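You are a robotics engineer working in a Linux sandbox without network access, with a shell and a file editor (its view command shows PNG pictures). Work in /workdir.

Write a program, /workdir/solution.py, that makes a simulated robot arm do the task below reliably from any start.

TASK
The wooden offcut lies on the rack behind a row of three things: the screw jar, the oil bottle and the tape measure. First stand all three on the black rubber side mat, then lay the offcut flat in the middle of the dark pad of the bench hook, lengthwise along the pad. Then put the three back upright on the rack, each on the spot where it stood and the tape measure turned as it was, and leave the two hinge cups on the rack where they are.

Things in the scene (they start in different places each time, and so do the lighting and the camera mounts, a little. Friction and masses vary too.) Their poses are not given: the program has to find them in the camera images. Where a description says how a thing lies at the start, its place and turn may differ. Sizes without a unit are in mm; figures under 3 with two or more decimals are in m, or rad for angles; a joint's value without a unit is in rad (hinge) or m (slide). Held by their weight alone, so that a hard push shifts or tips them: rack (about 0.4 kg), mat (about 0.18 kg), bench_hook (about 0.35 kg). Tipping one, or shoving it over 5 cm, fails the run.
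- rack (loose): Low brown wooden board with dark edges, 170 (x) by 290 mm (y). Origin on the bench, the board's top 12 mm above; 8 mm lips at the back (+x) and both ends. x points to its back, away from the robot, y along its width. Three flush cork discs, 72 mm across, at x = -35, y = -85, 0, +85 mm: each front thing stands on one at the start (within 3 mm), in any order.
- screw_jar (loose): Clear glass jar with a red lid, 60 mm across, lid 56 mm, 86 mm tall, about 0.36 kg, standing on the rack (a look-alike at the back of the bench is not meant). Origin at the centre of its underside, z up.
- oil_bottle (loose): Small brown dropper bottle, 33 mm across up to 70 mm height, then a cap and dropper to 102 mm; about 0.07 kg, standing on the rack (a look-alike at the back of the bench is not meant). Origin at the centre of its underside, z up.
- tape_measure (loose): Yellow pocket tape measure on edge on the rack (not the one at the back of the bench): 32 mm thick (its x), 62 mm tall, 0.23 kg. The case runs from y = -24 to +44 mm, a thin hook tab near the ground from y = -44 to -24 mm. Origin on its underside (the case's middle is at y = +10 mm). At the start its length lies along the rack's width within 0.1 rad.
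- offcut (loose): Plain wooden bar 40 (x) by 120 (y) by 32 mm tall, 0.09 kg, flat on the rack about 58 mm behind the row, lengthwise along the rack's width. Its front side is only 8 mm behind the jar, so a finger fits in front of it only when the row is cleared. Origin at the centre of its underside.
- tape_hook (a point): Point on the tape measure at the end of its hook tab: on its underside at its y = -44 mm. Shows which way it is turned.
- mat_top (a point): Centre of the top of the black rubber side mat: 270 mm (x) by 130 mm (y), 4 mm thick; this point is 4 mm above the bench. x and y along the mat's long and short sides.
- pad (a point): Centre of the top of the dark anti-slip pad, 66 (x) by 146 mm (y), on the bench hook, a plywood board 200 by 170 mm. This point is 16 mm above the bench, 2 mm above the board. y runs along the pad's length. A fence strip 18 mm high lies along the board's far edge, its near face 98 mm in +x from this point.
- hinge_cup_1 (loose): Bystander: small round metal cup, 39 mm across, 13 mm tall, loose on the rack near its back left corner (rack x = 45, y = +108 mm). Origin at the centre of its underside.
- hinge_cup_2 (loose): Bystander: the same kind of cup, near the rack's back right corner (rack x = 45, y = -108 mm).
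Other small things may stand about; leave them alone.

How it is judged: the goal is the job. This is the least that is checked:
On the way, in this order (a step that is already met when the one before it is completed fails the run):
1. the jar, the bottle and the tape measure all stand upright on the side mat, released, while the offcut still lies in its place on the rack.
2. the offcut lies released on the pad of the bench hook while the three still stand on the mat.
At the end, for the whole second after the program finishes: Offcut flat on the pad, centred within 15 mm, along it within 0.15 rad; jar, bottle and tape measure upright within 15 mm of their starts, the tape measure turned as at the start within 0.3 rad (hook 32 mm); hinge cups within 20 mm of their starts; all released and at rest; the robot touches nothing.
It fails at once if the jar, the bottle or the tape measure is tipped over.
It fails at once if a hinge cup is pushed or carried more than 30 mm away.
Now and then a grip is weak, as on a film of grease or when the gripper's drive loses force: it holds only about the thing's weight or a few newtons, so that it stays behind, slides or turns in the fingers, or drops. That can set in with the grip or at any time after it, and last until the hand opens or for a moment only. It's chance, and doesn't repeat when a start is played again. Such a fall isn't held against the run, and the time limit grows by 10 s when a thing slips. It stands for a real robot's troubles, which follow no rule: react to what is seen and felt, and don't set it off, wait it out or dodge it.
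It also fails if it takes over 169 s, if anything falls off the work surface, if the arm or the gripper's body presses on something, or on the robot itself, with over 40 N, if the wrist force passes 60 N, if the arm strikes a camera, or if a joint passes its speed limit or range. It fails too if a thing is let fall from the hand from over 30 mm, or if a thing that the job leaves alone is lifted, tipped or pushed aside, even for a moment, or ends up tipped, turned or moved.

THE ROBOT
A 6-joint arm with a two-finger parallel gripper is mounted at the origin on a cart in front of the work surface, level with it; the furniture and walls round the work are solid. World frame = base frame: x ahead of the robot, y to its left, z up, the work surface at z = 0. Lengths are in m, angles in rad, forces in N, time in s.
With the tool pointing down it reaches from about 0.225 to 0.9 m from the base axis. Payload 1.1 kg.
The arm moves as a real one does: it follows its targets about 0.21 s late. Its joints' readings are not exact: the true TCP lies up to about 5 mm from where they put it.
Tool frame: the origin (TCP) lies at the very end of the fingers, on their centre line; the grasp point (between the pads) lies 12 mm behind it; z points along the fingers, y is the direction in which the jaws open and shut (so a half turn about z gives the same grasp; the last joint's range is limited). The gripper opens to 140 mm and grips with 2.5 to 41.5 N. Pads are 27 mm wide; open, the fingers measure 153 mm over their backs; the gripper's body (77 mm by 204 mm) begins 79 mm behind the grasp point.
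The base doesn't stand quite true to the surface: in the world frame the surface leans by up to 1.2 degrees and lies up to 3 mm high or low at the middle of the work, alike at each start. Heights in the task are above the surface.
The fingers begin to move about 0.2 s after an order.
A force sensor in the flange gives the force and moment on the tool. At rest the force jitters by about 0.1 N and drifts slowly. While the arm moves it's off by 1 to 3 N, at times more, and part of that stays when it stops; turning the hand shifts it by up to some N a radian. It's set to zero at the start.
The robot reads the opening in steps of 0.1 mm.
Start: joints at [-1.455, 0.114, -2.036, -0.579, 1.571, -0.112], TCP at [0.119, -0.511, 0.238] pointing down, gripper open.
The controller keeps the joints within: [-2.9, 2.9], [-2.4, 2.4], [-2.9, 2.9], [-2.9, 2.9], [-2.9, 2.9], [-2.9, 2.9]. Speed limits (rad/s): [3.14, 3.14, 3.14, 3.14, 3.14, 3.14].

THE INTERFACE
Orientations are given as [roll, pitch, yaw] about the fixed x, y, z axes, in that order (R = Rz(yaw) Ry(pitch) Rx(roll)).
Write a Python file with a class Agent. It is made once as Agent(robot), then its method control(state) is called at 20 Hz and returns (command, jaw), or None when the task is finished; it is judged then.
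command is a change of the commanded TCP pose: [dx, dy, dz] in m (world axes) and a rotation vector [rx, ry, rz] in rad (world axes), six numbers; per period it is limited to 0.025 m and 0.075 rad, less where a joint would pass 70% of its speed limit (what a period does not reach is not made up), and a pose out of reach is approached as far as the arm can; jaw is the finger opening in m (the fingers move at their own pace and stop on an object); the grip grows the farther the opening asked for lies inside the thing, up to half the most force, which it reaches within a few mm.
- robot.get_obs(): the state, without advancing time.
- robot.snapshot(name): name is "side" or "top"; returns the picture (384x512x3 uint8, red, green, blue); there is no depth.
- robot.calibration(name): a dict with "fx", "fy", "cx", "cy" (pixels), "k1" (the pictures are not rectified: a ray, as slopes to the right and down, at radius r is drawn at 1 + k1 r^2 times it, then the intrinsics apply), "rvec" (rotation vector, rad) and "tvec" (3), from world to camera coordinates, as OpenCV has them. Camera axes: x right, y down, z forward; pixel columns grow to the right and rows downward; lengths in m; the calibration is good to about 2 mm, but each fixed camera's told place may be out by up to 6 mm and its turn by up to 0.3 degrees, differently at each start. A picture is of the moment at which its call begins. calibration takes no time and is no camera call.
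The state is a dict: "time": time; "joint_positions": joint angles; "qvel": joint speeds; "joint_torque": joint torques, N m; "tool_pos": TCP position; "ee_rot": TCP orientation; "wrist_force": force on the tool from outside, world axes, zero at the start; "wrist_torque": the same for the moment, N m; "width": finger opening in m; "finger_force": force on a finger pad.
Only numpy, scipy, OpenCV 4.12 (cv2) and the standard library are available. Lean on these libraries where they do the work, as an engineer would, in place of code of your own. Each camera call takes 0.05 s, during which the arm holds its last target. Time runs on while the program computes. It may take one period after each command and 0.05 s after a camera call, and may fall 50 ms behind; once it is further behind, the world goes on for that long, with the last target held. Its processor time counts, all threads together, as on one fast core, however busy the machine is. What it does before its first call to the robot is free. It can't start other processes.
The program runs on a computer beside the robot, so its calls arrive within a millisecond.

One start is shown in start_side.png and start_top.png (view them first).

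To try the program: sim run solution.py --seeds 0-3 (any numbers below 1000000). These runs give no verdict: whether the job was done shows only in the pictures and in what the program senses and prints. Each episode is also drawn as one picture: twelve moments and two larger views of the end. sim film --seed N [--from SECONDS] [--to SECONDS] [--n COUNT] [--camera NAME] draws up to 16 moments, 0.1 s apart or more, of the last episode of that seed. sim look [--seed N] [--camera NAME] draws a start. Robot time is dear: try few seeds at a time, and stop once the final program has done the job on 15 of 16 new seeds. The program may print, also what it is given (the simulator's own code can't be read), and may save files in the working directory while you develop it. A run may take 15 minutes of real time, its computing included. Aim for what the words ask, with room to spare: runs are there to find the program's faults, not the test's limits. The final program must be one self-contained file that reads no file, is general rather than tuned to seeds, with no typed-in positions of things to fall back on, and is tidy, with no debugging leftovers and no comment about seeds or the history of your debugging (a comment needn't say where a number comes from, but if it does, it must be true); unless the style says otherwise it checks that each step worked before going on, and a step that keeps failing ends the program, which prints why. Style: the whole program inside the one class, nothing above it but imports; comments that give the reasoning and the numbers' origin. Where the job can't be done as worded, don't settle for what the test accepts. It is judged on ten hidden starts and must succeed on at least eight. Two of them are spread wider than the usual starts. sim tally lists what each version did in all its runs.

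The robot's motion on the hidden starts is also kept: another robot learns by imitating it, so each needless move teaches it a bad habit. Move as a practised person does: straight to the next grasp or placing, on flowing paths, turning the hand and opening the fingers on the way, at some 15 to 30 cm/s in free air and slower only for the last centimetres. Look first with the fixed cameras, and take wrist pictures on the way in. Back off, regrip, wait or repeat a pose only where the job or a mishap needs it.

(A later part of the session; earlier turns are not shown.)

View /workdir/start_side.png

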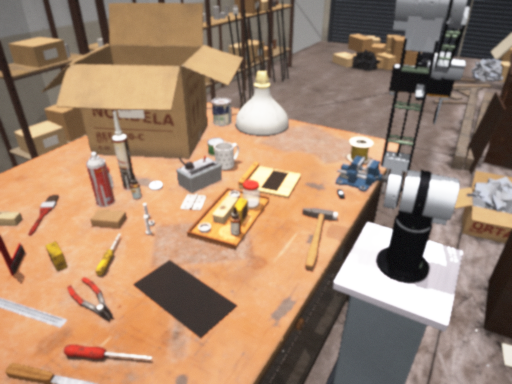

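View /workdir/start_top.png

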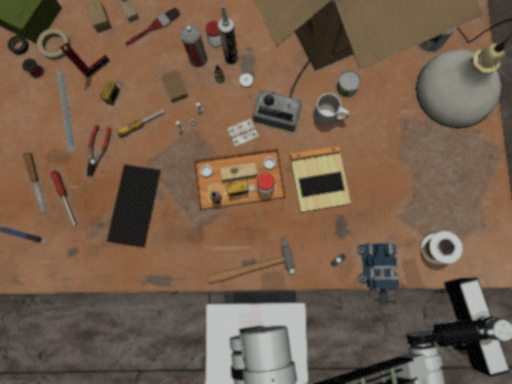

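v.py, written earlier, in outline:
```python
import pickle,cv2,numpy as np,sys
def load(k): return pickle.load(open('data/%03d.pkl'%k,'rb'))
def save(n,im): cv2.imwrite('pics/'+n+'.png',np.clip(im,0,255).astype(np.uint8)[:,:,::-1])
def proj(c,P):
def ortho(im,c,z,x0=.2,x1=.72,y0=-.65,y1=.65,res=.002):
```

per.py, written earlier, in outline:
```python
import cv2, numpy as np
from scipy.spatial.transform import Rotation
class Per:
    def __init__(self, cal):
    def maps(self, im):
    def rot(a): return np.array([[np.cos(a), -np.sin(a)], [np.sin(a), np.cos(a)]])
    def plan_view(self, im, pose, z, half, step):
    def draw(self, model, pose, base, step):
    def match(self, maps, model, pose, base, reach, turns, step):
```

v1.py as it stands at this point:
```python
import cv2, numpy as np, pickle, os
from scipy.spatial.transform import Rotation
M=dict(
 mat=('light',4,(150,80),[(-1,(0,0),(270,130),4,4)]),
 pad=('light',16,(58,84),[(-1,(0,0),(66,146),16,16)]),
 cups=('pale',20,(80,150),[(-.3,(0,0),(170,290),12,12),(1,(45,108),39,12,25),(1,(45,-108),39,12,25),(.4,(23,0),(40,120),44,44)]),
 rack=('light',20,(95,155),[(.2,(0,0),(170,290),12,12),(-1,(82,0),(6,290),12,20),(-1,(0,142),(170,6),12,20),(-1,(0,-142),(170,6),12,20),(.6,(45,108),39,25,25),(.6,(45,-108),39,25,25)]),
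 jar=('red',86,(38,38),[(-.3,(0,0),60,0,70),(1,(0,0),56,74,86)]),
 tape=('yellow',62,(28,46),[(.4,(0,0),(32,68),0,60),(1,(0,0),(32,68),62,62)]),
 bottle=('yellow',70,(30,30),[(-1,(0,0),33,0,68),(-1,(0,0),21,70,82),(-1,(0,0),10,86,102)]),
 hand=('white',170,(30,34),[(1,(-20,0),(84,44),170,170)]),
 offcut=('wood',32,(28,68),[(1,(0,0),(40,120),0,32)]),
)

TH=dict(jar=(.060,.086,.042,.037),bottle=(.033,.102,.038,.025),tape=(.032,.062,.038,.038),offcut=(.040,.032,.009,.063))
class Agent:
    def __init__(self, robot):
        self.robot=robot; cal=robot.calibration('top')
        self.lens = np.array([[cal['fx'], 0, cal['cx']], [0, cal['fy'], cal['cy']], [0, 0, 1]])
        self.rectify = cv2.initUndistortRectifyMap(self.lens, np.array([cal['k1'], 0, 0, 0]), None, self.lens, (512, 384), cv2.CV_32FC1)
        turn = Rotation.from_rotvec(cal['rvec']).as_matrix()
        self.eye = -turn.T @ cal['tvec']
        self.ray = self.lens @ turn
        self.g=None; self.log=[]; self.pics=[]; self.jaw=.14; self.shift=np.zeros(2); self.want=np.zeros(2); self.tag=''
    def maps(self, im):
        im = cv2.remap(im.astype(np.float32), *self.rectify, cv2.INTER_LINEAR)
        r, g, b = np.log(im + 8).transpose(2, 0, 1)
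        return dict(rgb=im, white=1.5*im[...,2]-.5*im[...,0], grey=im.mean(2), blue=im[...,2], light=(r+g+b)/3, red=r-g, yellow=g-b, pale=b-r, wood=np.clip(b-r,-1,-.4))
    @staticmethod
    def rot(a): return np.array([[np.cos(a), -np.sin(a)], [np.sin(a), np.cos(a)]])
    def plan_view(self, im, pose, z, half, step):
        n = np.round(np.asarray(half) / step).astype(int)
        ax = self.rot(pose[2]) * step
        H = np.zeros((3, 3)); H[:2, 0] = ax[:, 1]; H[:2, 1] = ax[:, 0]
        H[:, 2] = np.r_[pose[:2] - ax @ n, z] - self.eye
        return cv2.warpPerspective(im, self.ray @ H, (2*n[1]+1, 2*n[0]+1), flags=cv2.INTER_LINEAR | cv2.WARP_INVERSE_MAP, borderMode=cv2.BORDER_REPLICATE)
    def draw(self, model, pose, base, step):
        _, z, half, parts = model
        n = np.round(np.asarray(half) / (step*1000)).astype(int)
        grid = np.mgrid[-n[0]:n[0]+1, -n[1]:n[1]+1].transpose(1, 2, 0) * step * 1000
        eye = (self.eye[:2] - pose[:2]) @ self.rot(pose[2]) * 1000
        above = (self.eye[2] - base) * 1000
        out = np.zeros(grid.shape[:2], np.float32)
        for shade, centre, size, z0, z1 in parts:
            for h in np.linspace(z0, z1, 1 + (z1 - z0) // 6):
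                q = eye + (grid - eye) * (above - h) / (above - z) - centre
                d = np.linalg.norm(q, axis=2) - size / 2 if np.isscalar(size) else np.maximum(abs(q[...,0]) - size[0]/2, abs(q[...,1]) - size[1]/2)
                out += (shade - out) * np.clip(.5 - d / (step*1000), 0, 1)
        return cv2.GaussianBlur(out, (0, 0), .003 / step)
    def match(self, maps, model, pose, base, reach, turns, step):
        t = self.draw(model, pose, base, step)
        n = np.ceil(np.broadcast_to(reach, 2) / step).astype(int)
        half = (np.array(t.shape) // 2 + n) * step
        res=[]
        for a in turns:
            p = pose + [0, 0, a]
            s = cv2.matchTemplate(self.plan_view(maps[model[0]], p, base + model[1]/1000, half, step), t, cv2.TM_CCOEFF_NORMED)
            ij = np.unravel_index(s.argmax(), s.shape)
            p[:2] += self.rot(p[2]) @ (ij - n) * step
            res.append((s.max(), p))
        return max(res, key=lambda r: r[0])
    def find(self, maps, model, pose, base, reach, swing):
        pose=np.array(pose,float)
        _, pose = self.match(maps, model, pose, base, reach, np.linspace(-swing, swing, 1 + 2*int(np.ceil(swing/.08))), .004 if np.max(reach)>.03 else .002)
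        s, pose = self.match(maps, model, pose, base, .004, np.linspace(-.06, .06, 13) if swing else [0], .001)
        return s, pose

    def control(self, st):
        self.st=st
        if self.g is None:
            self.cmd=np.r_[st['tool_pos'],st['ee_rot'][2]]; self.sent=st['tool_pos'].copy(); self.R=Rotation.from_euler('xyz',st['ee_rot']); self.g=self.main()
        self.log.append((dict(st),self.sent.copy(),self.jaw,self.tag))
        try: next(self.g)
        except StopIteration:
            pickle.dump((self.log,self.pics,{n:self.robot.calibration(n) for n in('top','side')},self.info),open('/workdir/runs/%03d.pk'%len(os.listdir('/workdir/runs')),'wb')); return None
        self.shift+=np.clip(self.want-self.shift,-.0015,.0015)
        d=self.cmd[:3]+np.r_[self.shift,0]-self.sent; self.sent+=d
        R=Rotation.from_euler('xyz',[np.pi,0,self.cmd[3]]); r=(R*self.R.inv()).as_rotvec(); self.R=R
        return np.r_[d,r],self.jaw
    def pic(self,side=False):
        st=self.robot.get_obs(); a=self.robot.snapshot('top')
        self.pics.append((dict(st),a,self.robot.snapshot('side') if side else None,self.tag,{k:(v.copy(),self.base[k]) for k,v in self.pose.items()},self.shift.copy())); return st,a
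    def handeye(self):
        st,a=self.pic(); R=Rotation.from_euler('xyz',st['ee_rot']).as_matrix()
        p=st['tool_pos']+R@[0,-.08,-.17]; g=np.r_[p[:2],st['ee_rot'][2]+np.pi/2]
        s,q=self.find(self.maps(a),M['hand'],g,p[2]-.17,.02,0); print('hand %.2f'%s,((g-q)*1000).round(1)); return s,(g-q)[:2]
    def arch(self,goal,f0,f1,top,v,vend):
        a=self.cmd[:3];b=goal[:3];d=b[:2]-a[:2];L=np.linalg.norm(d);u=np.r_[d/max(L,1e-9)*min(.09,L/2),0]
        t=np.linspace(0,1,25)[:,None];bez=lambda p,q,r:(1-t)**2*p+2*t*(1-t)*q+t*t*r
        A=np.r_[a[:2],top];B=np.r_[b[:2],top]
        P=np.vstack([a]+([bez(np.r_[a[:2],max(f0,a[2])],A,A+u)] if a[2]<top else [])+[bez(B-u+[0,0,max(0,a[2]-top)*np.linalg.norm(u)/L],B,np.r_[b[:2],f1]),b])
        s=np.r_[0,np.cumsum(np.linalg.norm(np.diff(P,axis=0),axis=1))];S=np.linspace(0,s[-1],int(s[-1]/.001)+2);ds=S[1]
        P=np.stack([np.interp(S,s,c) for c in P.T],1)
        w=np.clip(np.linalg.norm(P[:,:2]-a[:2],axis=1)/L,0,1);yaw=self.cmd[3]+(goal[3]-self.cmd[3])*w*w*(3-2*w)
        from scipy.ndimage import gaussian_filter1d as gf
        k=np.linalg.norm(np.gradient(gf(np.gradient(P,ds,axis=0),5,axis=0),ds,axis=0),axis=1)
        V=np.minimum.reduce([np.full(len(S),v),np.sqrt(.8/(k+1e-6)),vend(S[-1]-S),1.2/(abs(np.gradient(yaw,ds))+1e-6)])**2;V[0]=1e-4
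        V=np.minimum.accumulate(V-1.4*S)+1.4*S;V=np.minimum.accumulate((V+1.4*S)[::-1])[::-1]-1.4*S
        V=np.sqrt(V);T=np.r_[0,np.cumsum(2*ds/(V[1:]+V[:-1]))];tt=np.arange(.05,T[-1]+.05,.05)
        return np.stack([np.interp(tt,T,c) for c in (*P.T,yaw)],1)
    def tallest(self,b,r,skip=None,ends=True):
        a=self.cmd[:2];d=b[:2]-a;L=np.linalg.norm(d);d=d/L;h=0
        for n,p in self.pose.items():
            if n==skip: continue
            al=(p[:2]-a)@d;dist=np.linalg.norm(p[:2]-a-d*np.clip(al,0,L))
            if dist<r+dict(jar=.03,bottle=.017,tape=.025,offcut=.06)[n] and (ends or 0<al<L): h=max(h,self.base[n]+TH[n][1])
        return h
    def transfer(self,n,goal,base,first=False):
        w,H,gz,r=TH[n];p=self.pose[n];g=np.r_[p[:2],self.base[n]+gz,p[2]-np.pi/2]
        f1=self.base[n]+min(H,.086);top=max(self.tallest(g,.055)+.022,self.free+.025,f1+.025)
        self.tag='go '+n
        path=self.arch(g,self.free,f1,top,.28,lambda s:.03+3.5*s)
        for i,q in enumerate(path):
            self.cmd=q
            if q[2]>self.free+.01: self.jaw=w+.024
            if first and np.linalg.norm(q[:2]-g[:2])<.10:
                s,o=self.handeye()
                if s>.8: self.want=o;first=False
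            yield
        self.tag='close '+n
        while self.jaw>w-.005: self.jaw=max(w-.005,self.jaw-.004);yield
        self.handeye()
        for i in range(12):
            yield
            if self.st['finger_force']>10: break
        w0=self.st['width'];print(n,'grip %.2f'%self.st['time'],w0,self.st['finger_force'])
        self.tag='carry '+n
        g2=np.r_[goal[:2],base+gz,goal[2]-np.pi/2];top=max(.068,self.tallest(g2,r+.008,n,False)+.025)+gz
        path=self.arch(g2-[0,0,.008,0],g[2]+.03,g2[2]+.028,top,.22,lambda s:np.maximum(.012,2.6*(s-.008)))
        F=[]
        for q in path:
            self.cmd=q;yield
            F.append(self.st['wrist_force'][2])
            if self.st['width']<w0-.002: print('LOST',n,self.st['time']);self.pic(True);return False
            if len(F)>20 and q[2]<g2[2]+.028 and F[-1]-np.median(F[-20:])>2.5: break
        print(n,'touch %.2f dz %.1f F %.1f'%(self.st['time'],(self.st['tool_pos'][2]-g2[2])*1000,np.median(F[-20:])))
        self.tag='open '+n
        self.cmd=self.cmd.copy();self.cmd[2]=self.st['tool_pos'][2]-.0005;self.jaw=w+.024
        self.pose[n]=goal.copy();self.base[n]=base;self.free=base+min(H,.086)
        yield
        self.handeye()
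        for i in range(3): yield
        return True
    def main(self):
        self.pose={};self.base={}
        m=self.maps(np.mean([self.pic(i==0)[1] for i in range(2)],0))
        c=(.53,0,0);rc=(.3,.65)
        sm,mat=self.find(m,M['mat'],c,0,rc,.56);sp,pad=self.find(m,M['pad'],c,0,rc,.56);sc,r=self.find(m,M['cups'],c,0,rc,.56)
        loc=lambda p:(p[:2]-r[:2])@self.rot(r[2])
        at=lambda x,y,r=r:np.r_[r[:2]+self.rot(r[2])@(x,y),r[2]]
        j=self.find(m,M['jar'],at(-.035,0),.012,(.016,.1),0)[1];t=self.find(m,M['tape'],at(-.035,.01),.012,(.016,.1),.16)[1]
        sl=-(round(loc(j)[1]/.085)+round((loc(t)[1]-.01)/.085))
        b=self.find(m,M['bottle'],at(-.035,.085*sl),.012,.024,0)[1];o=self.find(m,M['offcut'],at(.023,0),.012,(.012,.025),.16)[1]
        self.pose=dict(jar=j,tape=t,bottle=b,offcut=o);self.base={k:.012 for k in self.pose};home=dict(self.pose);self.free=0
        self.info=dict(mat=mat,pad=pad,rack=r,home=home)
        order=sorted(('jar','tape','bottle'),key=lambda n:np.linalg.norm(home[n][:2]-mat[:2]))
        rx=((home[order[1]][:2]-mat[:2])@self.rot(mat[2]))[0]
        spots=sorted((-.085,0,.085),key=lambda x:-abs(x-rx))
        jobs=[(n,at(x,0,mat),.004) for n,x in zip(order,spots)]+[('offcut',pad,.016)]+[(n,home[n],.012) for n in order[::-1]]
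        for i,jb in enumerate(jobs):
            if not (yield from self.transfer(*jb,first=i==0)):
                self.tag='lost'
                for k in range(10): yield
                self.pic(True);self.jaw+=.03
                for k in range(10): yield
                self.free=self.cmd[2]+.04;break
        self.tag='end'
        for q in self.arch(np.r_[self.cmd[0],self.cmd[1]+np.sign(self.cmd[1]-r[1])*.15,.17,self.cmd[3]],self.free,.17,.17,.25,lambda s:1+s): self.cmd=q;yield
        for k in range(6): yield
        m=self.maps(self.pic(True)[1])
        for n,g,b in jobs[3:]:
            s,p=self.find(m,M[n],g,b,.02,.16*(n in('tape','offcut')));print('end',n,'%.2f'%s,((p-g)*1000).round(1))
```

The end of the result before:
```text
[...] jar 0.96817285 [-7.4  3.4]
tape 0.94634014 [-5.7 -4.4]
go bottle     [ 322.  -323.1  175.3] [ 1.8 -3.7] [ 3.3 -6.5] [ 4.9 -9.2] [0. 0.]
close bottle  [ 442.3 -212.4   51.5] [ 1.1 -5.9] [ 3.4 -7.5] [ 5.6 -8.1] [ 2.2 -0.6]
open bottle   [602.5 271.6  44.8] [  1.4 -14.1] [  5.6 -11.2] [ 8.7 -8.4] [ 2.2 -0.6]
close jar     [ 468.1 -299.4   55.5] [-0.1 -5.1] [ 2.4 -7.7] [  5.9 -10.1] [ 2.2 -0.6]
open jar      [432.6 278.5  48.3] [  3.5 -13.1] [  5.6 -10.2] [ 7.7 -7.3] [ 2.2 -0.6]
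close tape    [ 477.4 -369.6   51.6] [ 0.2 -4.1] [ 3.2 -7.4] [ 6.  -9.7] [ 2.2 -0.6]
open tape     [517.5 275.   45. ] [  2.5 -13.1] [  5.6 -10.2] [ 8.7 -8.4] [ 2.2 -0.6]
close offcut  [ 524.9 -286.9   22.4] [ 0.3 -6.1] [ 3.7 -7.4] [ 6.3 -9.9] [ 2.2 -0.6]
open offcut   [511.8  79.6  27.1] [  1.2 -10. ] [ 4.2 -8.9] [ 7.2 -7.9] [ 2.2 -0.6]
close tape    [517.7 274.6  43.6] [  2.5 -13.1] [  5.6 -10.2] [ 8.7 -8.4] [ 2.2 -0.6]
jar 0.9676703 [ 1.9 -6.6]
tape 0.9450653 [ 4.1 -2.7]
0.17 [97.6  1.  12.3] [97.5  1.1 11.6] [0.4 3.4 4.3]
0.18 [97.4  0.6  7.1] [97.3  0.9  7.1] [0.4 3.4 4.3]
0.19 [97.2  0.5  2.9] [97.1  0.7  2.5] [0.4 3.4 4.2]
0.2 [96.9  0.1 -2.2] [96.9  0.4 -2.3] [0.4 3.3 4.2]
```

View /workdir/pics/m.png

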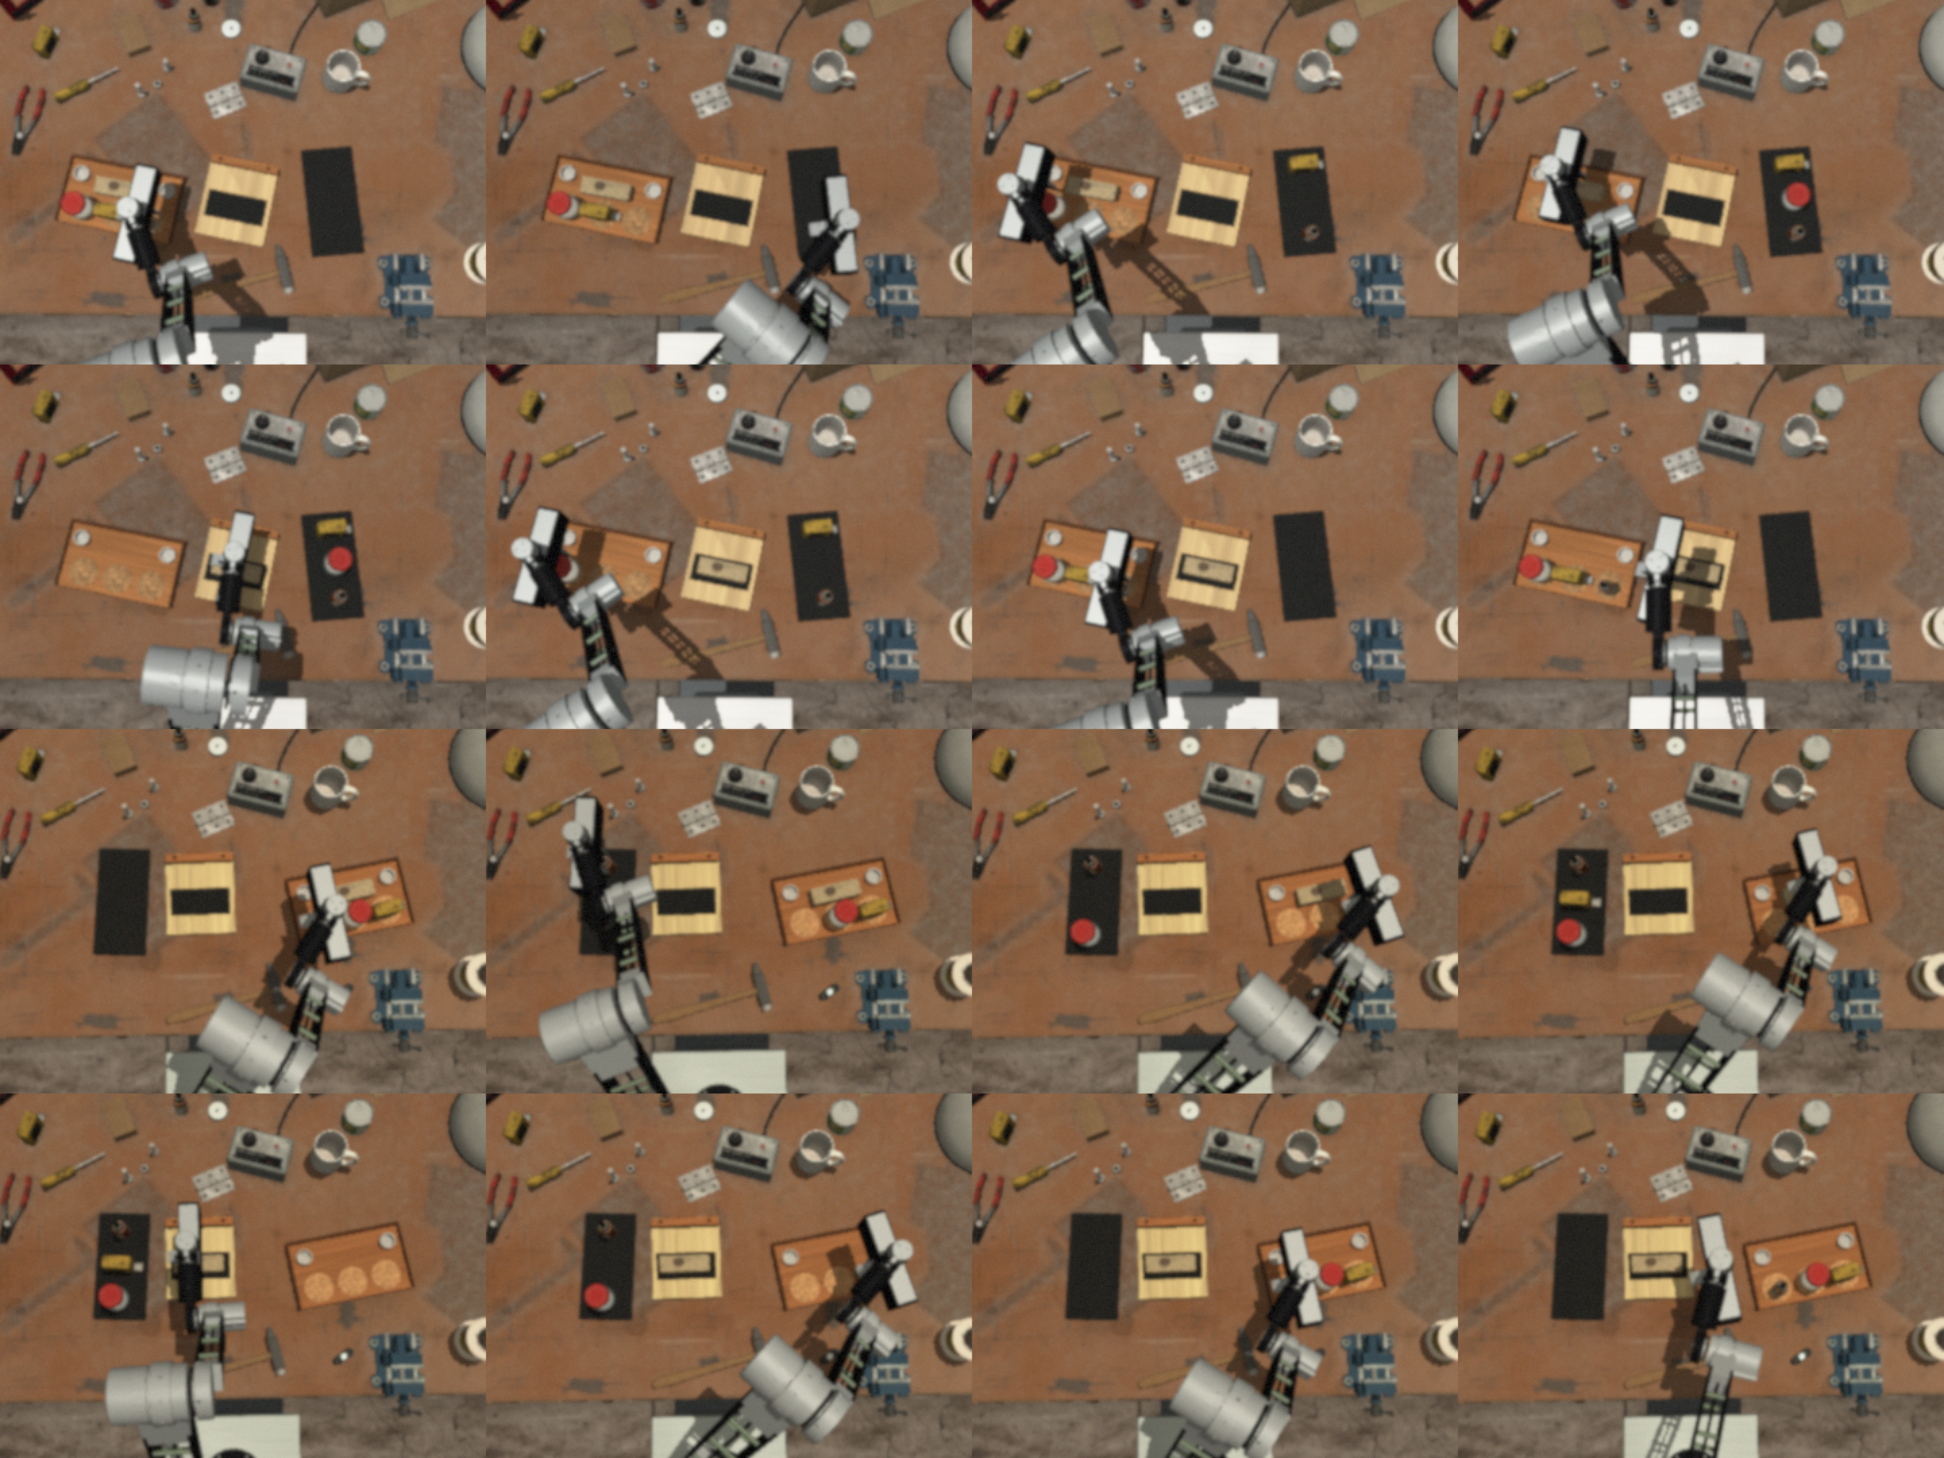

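```bash
cd /workdir; sed -i 's/R@\[0,-.08,-.17\]/R@[0,-.076,-.197]/' v1.py; sim run v1.py --seeds 2-7 | grep -v -e '^    hand' -e drawn
```

```text
seed 2: ran (51.39 s, 0.14 s of it while the program computed)
  peaks (forces smoothed over 0.04 s; joint_speed as a share of its limit): {'wrist_N': 15.48, 'joint_speed': 0.29}
  printed:
    bottle grip 3.89 0.031824 20.84819691227267
    bottle touch 7.19 dz 1.0 F -0.5
    jar grip 10.54 0.058608 18.34744146700359
    jar touch 13.99 dz 0.4 F -4.1
    tape grip 17.39 0.031968 20.61796635389328
    tape touch 21.24 dz -0.1 F -2.6
    offcut grip 24.24 0.039888 20.749947130680084
    offcut touch 27.44 dz 1.5 F -0.7
    tape grip 31.29 0.031968 20.653975903987885
    tape touch 34.89 dz 2.5 F -2.6
    jar grip 38.29 0.058464 18.422110283427173
    jar touch 41.64 dz 1.8 F -4.0
    bottle grip 44.99 0.031824 20.841132734110772
    bottle touch 48.24 dz 1.3 F -0.5
    end offcut 0.81 [ 5.4  2.3 10. ]
    end tape 0.89 [  1.   -0.2 -10. ]
    end jar 0.97 [ 4.9 -0.8  0. ]
    end bottle 0.88 [ 2.  -0.3  0. ]
seed 3: ran (59.3 s, 0.15 s of it while the program computed)
  peaks (forces smoothed over 0.04 s; joint_speed as a share of its limit): {'wrist_N': 16.67, 'joint_speed': 0.24}
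  printed:
    jar grip 3.55 0.059184 20.784913366678666
    jar touch 7.50 dz 2.7 F -4.3
    tape grip 11.30 0.032544000000000003 20.17631560564041
    tape touch 15.50 dz 2.5 F -3.0
    bottle grip 19.75 0.03168 21.06635262382042
    bottle touch 24.40 dz 3.0 F -0.8
    offcut grip 28.35 0.039888 20.74557065963745
    offcut touch 31.75 dz 1.8 F -1.1
    bottle grip 34.55 0.03168 20.997931248202804
    bottle touch 39.50 dz -0.7 F -0.6
    tape grip 43.75 0.0324 20.29310166835785
    tape touch 48.15 dz 0.2 F -2.9
    jar grip 52.00 0.059184 20.777860368252732
    jar touch 56.15 dz -0.4 F -4.0
    end offcut 0.76 [ 8.  8. 20.]
    end bottle 0.87 [ 2.  -0.9  0. ]
    end tape 0.89 [  1.    0.1 -20. ]
    end jar 0.98 [3.  0.1 0. ]
seed 4: ran (49.6 s, 0.15 s of it while the program computed)
  peaks (forces smoothed over 0.04 s; joint_speed as a share of its limit): {'wrist_N': 11.92, 'joint_speed': 0.3}
  printed:
    bottle grip 3.60 0.031968 20.8019931247145
    bottle touch 6.70 dz 1.1 F -0.3
    tape grip 9.85 0.031968 20.74843168258667
    tape touch 13.20 dz 0.4 F -2.1
    jar grip 16.45 0.058464 14.814338071737438
    jar touch 20.10 dz -0.2 F -3.2
    offcut grip 23.10 0.039888 20.748699009418488
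    offcut touch 26.35 dz 1.4 F -0.6
    jar grip 30.30 0.058464 13.70746590429917
    jar touch 33.75 dz 2.4 F -3.3
    tape grip 37.00 0.031968 20.734220445156097
    tape touch 40.20 dz 2.0 F -2.4
    bottle grip 43.35 0.031968 20.802509360455588
    bottle touch 46.45 dz 1.3 F -0.4
    end offcut 0.43 [-23.6  20.2  60. ]
    end jar 0.97 [ 3.9 -0.7  0. ]
    end tape 0.88 [  1.8  -1.4 -10. ]
    end bottle 0.94 [ 2.  -0.4  0. ]
seed 5: ran (51.01 s, 0.16 s of it while the program computed)
  peaks (forces smoothed over 0.04 s; joint_speed as a share of its limit): {'wrist_N': 17.8, 'joint_speed': 0.33}
  printed:
    bottle grip 4.66 0.031968 20.80087751184692
    bottle touch 7.66 dz 1.4 F -0.6
    jar grip 10.76 0.058752 20.956417992711067
    jar touch 13.91 dz 0.9 F -3.0
    tape grip 17.11 0.032256 20.39960503578186
    tape touch 20.61 dz 0.7 F -2.0
    offcut grip 23.46 0.039888 20.749460756778717
    offcut touch 28.71 dz -0.4 F -0.6
    tape grip 32.01 0.032256 20.442071557044983
    tape touch 35.41 dz 1.8 F -2.0
    jar grip 38.61 0.058752 21.019995896494947
    jar touch 41.71 dz 1.3 F -2.5
    bottle grip 44.86 0.031968 20.800239043093907
    bottle touch 47.86 dz 0.9 F -0.5
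    end offcut 0.58 [-27.2 -14.3 -40. ]
    end tape 0.91 [  1.   -0.1 -10. ]
    end jar 0.95 [4.1 0.6 0. ]
    end bottle 0.85 [ 5.  -0.5  0. ]
seed 6: ran (28.78 s, 0.13 s of it while the program computed)
  peaks (forces smoothed over 0.04 s; joint_speed as a share of its limit): {'wrist_N': 19.83, 'joint_speed': 0.28}
  printed:
    jar grip 4.78 0.059328 20.77795722791052
    jar touch 7.83 dz 0.3 F -2.9
    tape grip 10.88 0.031968 20.74816793203354
    tape touch 14.18 dz 1.1 F -2.4
    bottle grip 17.53 0.031824 20.84116788297827
    bottle touch 21.18 dz 0.4 F -0.1
    offcut grip 24.33 0.039888 20.747388303279877
    LOST offcut 24.7833
    end offcut 0.72 [  7.9 -13.  -10. ]
    end bottle 0.70 [ 0.8 -6.   0. ]
    end tape 0.60 [12.   0.2 40. ]
    end jar 0.50 [12.1  2.5  0. ]
seed 7: ran (61.98 s, 0.13 s of it while the program computed)
  peaks (forces smoothed over 0.04 s; joint_speed as a share of its limit): {'wrist_N': 13.55, 'joint_speed': 0.31}
  printed:
    jar grip 4.78 0.058464 13.732665553645376
    jar touch 9.03 dz -0.1 F -3.9
    tape grip 13.03 0.032256 20.454593002796173
    tape touch 17.63 dz 0.6 F -1.9
    bottle grip 21.93 0.031824 20.83116011571129
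    bottle touch 26.88 dz 0.1 F -0.4
    offcut grip 30.93 0.039888 20.750024020671844
    offcut touch 34.18 dz 0.6 F -0.7
    bottle grip 37.23 0.031824 20.840661924828705
    bottle touch 42.03 dz 2.2 F -0.2
    tape grip 46.33 0.032112 20.505045354366302
    tape touch 50.83 dz 1.9 F -1.5
    jar grip 54.83 0.058464 13.384573026676208
    jar touch 58.88 dz 2.4 F -4.0
    end offcut 0.59 [  6.2 -20.6  10. ]
    end bottle 0.94 [0. 0. 0.]
    end tape 0.90 [  1.   -0.2 -20. ]
    end jar 0.96 [ 5.  -0.5  0. ]
6 run
```

```bash
cd /workdir; python3 - <<'E'
from v import *
log,pics,cal,info=pickle.load(open('runs/006.pk','rb'))
for l in log:
    s=l[0]
    if 24.1<s['time']<25.4: print('%.2f z %.1f cmd %.1f w %.1f ff %.1f'%(s['time'],s['tool_pos'][2]*1e3,l[1][2]*1e3,s['width']*1e3,s['finger_force']),s['wrist_force'].round(1))
E
sim film --seed 6 --from 24.2 --to 25.6 --n 8; sim tally
```

```text
24.13 z 22.7 cmd 21.0 w 54.3 ff 0.0 [ 1.1 -0.9  0.5]
24.18 z 22.5 cmd 21.0 w 50.4 ff 0.1 [ 0.8 -0.9  0.7]
24.28 z 22.3 cmd 21.0 w 42.5 ff 0.1 [ 1.  -1.3  0.7]
24.33 z 22.2 cmd 21.0 w 39.9 ff 20.7 [ 0.6 -1.2  1.5]
24.38 z 22.2 cmd 22.4 w 39.9 ff 20.7 [ 0.7 -1.3  1.5]
24.43 z 22.2 cmd 25.5 w 39.9 ff 20.7 [ 0.6 -1.3  1.2]
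24.48 z 22.3 cmd 30.4 w 39.9 ff 20.7 [ 1.7 -1.  -0.5]
24.53 z 22.7 cmd 37.0 w 40.0 ff 8.7 [ 1.1 -0.6 -0.8]
24.58 z 24.5 cmd 45.4 w 40.0 ff 3.3 [ 1.4 -0.8 -1. ]
24.63 z 28.1 cmd 55.4 w 40.0 ff 2.9 [ 0.7  0.4 -0.8]
24.68 z 33.6 cmd 64.6 w 40.0 ff 2.9 [ 0.4  0.1 -1.6]
24.73 z 40.8 cmd 72.5 w 39.9 ff 2.9 [-0.5 -0.3 -0.7]
24.78 z 49.2 cmd 79.4 w 37.2 ff 0.0 [-0.4 -0.6 -0.2]
24.93 z 73.2 cmd 79.4 w 35.1 ff 0.0 [ 1.4 -1.5  1.2]
24.98 z 77.1 cmd 79.4 w 35.0 ff 0.0 [ 1.3 -0.9  0.6]
25.03 z 78.8 cmd 79.4 w 35.0 ff 0.0 [ 0.6 -0.7  0.5]
25.08 z 79.2 cmd 79.4 w 35.0 ff 0.0 [ 1.2 -0.2  0.3]
25.13 z 79.2 cmd 79.4 w 35.0 ff 0.0 [ 1.1 -0.1  0.4]
25.18 z 79.0 cmd 79.4 w 35.0 ff 0.0 [0.9 0.  0.6]
25.23 z 79.0 cmd 79.4 w 35.0 ff 0.0 [ 0.7 -0.   0.4]
25.28 z 79.1 cmd 79.4 w 35.0 ff 0.0 [ 0.8 -0.3  0.7]
25.33 z 79.2 cmd 79.4 w 35.0 ff 0.0 [ 0.9 -0.2  0.7]
25.38 z 79.4 cmd 79.4 w 35.0 ff 0.0 [ 1.1 -0.1  0.5]
picture: /workdir/pics/part_0_6.png
version 1, grab.py: 40 runs, on seeds 0-39; peak wrist force 0 N, highest fall 0 mm, largest shift of a thing to be left alone 0 mm
version 2, exp1.py: 1 runs, on seeds 0; peak wrist force 32 N, highest fall 0 mm, largest shift of a thing to be left alone 0 mm
version 3, v1.py: 2 runs, on seeds 0-1; peak wrist force 20 N, highest fall 0 mm, largest shift of a thing to be left alone 4 mm
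version 4, v1.py: 6 runs, on seeds 2-7; peak wrist force 20 N, highest fall 0 mm, largest shift of a thing to be left alone 375 mm
The program as it stands hasn't run.
```

View /workdir/pics/part_0_6.png

```bash
cd /workdir; cat > t5.py <<'E'
from v import *; from per import *
np.set_printoptions(precision=1,suppress=True,linewidth=200)
import v1
L=[]
for r in range(8):
  log,pics,cal,info=pickle.load(open('runs/%03d.pk'%r,'rb'));P=Per(cal['top'])
  if r==6: print({k:np.linalg.norm(pics[-1][4][k][0][:2]-v[:2]) for k,v in info['home'].items()})
  st,a,b,tag,poses,sh=[p for p in pics if p[3]=='close offcut'][0];m=P.maps(a)
  L.append(cv2.resize(P.plan_view(m['rgb'],info['mat'],0,(.17,.1),.001)[::-1,::-1]*1.5,None,fx=1.18,fy=1.18))
  H={}
  for st,a,b,tag,_,_ in pics[2:9]:
    mm=P.maps(a);mm['white']=1.5*mm['rgb'][...,2]-.5*mm['rgb'][...,0];R=Rotation.from_euler('xyz',st['ee_rot']).as_matrix()
    p=st['tool_pos']+R@[0,-.076,-.197]; g=np.r_[p[:2],st['ee_rot'][2]+np.pi/2]
    s,q=P.find(mm,v1.M['hand'],g,p[2]-.17,.02,0);H[tag]=(g-q)[:2]*1000
  print(r,'shift',sh*1000,*H.values(),'|',*[(poses[n][0]-P.find(m,M[n],poses[n][0],.004,.02,0)[1])[:2]*1000+sh*1000 for n in('jar','tape')])
L2=[]
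for r in range(8):
  log,pics,cal,info=pickle.load(open('runs/%03d.pk'%r,'rb'));P=Per(cal['top'])
  L2.append(cv2.resize(P.plan_view(P.maps(pics[-3][1])['rgb'],info['pad'],.048,(.17,.1),.001)[::-1,::-1],None,fx=1.18,fy=1.18))
save('m',np.vstack([np.hstack(L),np.hstack(L2)]))
E
python3 t5.py
```

View /workdir/pics/m.png

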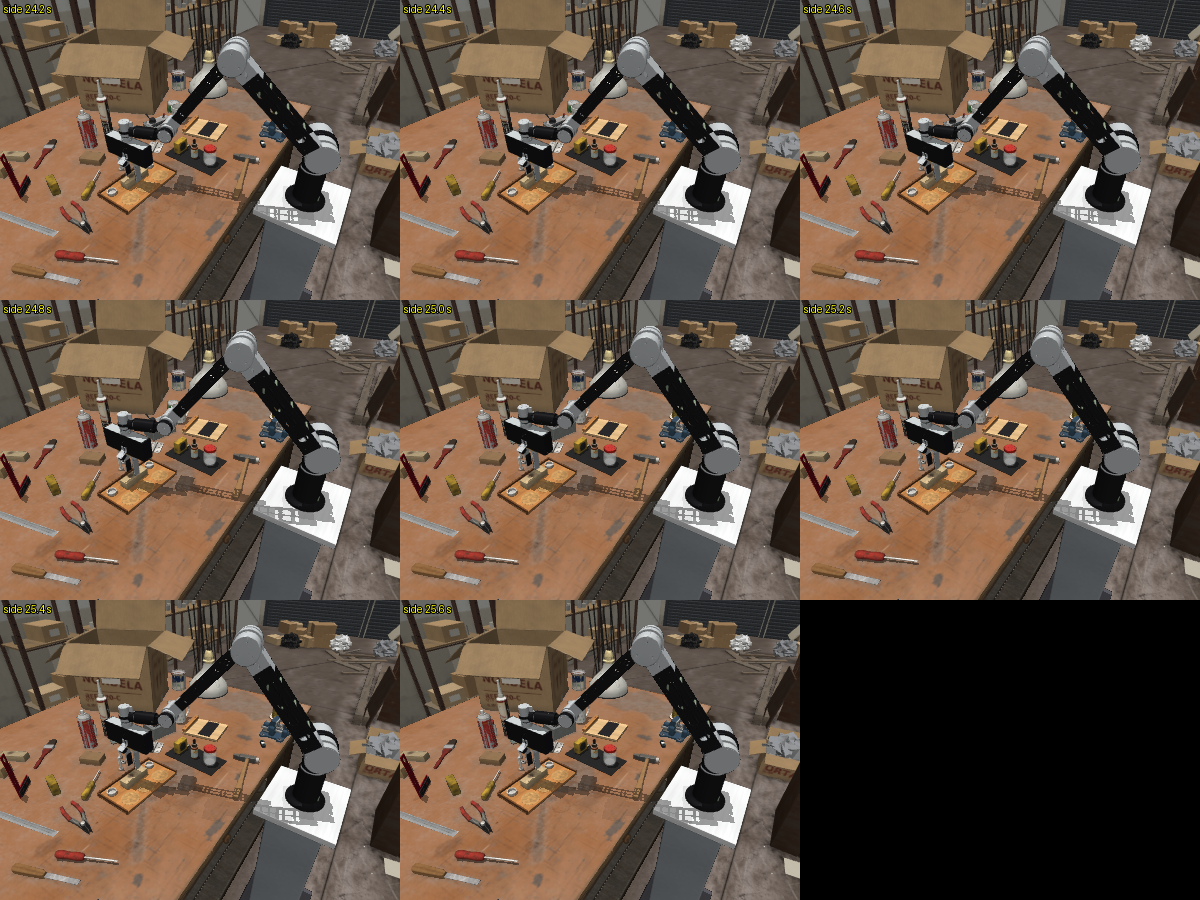

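```text
0 shift [-4.7 -4.4] [-3.4 -2.5] [-4.5 -2.1] [-4.9 -1.4] [-4.7 -3.2] [-3.9 -1.4] [-3.5 -2.3] [-3.9 -1.4] | [-7.4  3.4] [-5.7 -4.4]
1 shift [ 2.2 -0.6] [ 2.7 -8.6] [ 2.6 -8.7] [ 5.6 -9.2] [ 2.8 -9.7] [ 4.7 -8.2] [ 2.9 -9.6] [ 5.7 -8.2] | [ 1.9 -6.6] [ 4.1 -2.7]
2 shift [ 5.7 -4.5] [ 5.7 -4.5] [ 6.4 -4.2] [ 6.4 -4.9] [ 6.5 -3.3] [ 6.4 -4.9] [ 6.5 -3.2] [ 6.4 -4.9] | [ 3.  -2.1] [ 5.  -2.3]
3 shift [ 0.9 -1.1] [ 0.9 -1.1] [ 1.  -0.1] [ 3.6 -2.7] [ 1.  -0.1] [ 1.8 -1.3] [ 2.  -0.2] [ 0.8 -1.2] | [-2.2 -1.5] [-1.6 -3.7]
4 shift [-5.1 -0.6] [-5.1 -0.6] [-5.6 -3.2] [-7.4 -1.7] [-3.6 -3.5] [-6.4 -1.9] [-4.  -4.3] [-6.4 -1.9] | [-9.4  3.3] [-7.5  2.9]
5 shift [-2.2  2.8] [-2.2  2.8] [-2.1  2.9] [1.1 0.9] [-2.4  2.7] [1.3 1.9] [-3.1  2.9] [1.1 0.9] | [-3.  -3.1] [-0.3  2.6]
{'jar': np.float64(0.23872991093908327), 'tape': np.float64(0.30197853402299984), 'bottle': np.float64(0.373439269067854), 'offcut': np.float64(0.0)}
6 shift [ 1. -2.] [ 1. -2.] [ 0.9 -2. ] [-1.   0.1] [ 1.9 -2.1] [-0.2 -3. ] [ 1.9 -2.1] [ 0.9 -1.1] | [-3.8  1.3] [-2.9  0.2]
7 shift [-0.2 -3. ] [-0.2 -3. ] [ 0.7 -3.1] [-3.7 -2.5] [ 1.3 -3.4] [-2.6 -3.4] [ 1.5 -4.2] [-3.7 -2.5] | [-7.   2.2] [-6.3 -2.8]
```

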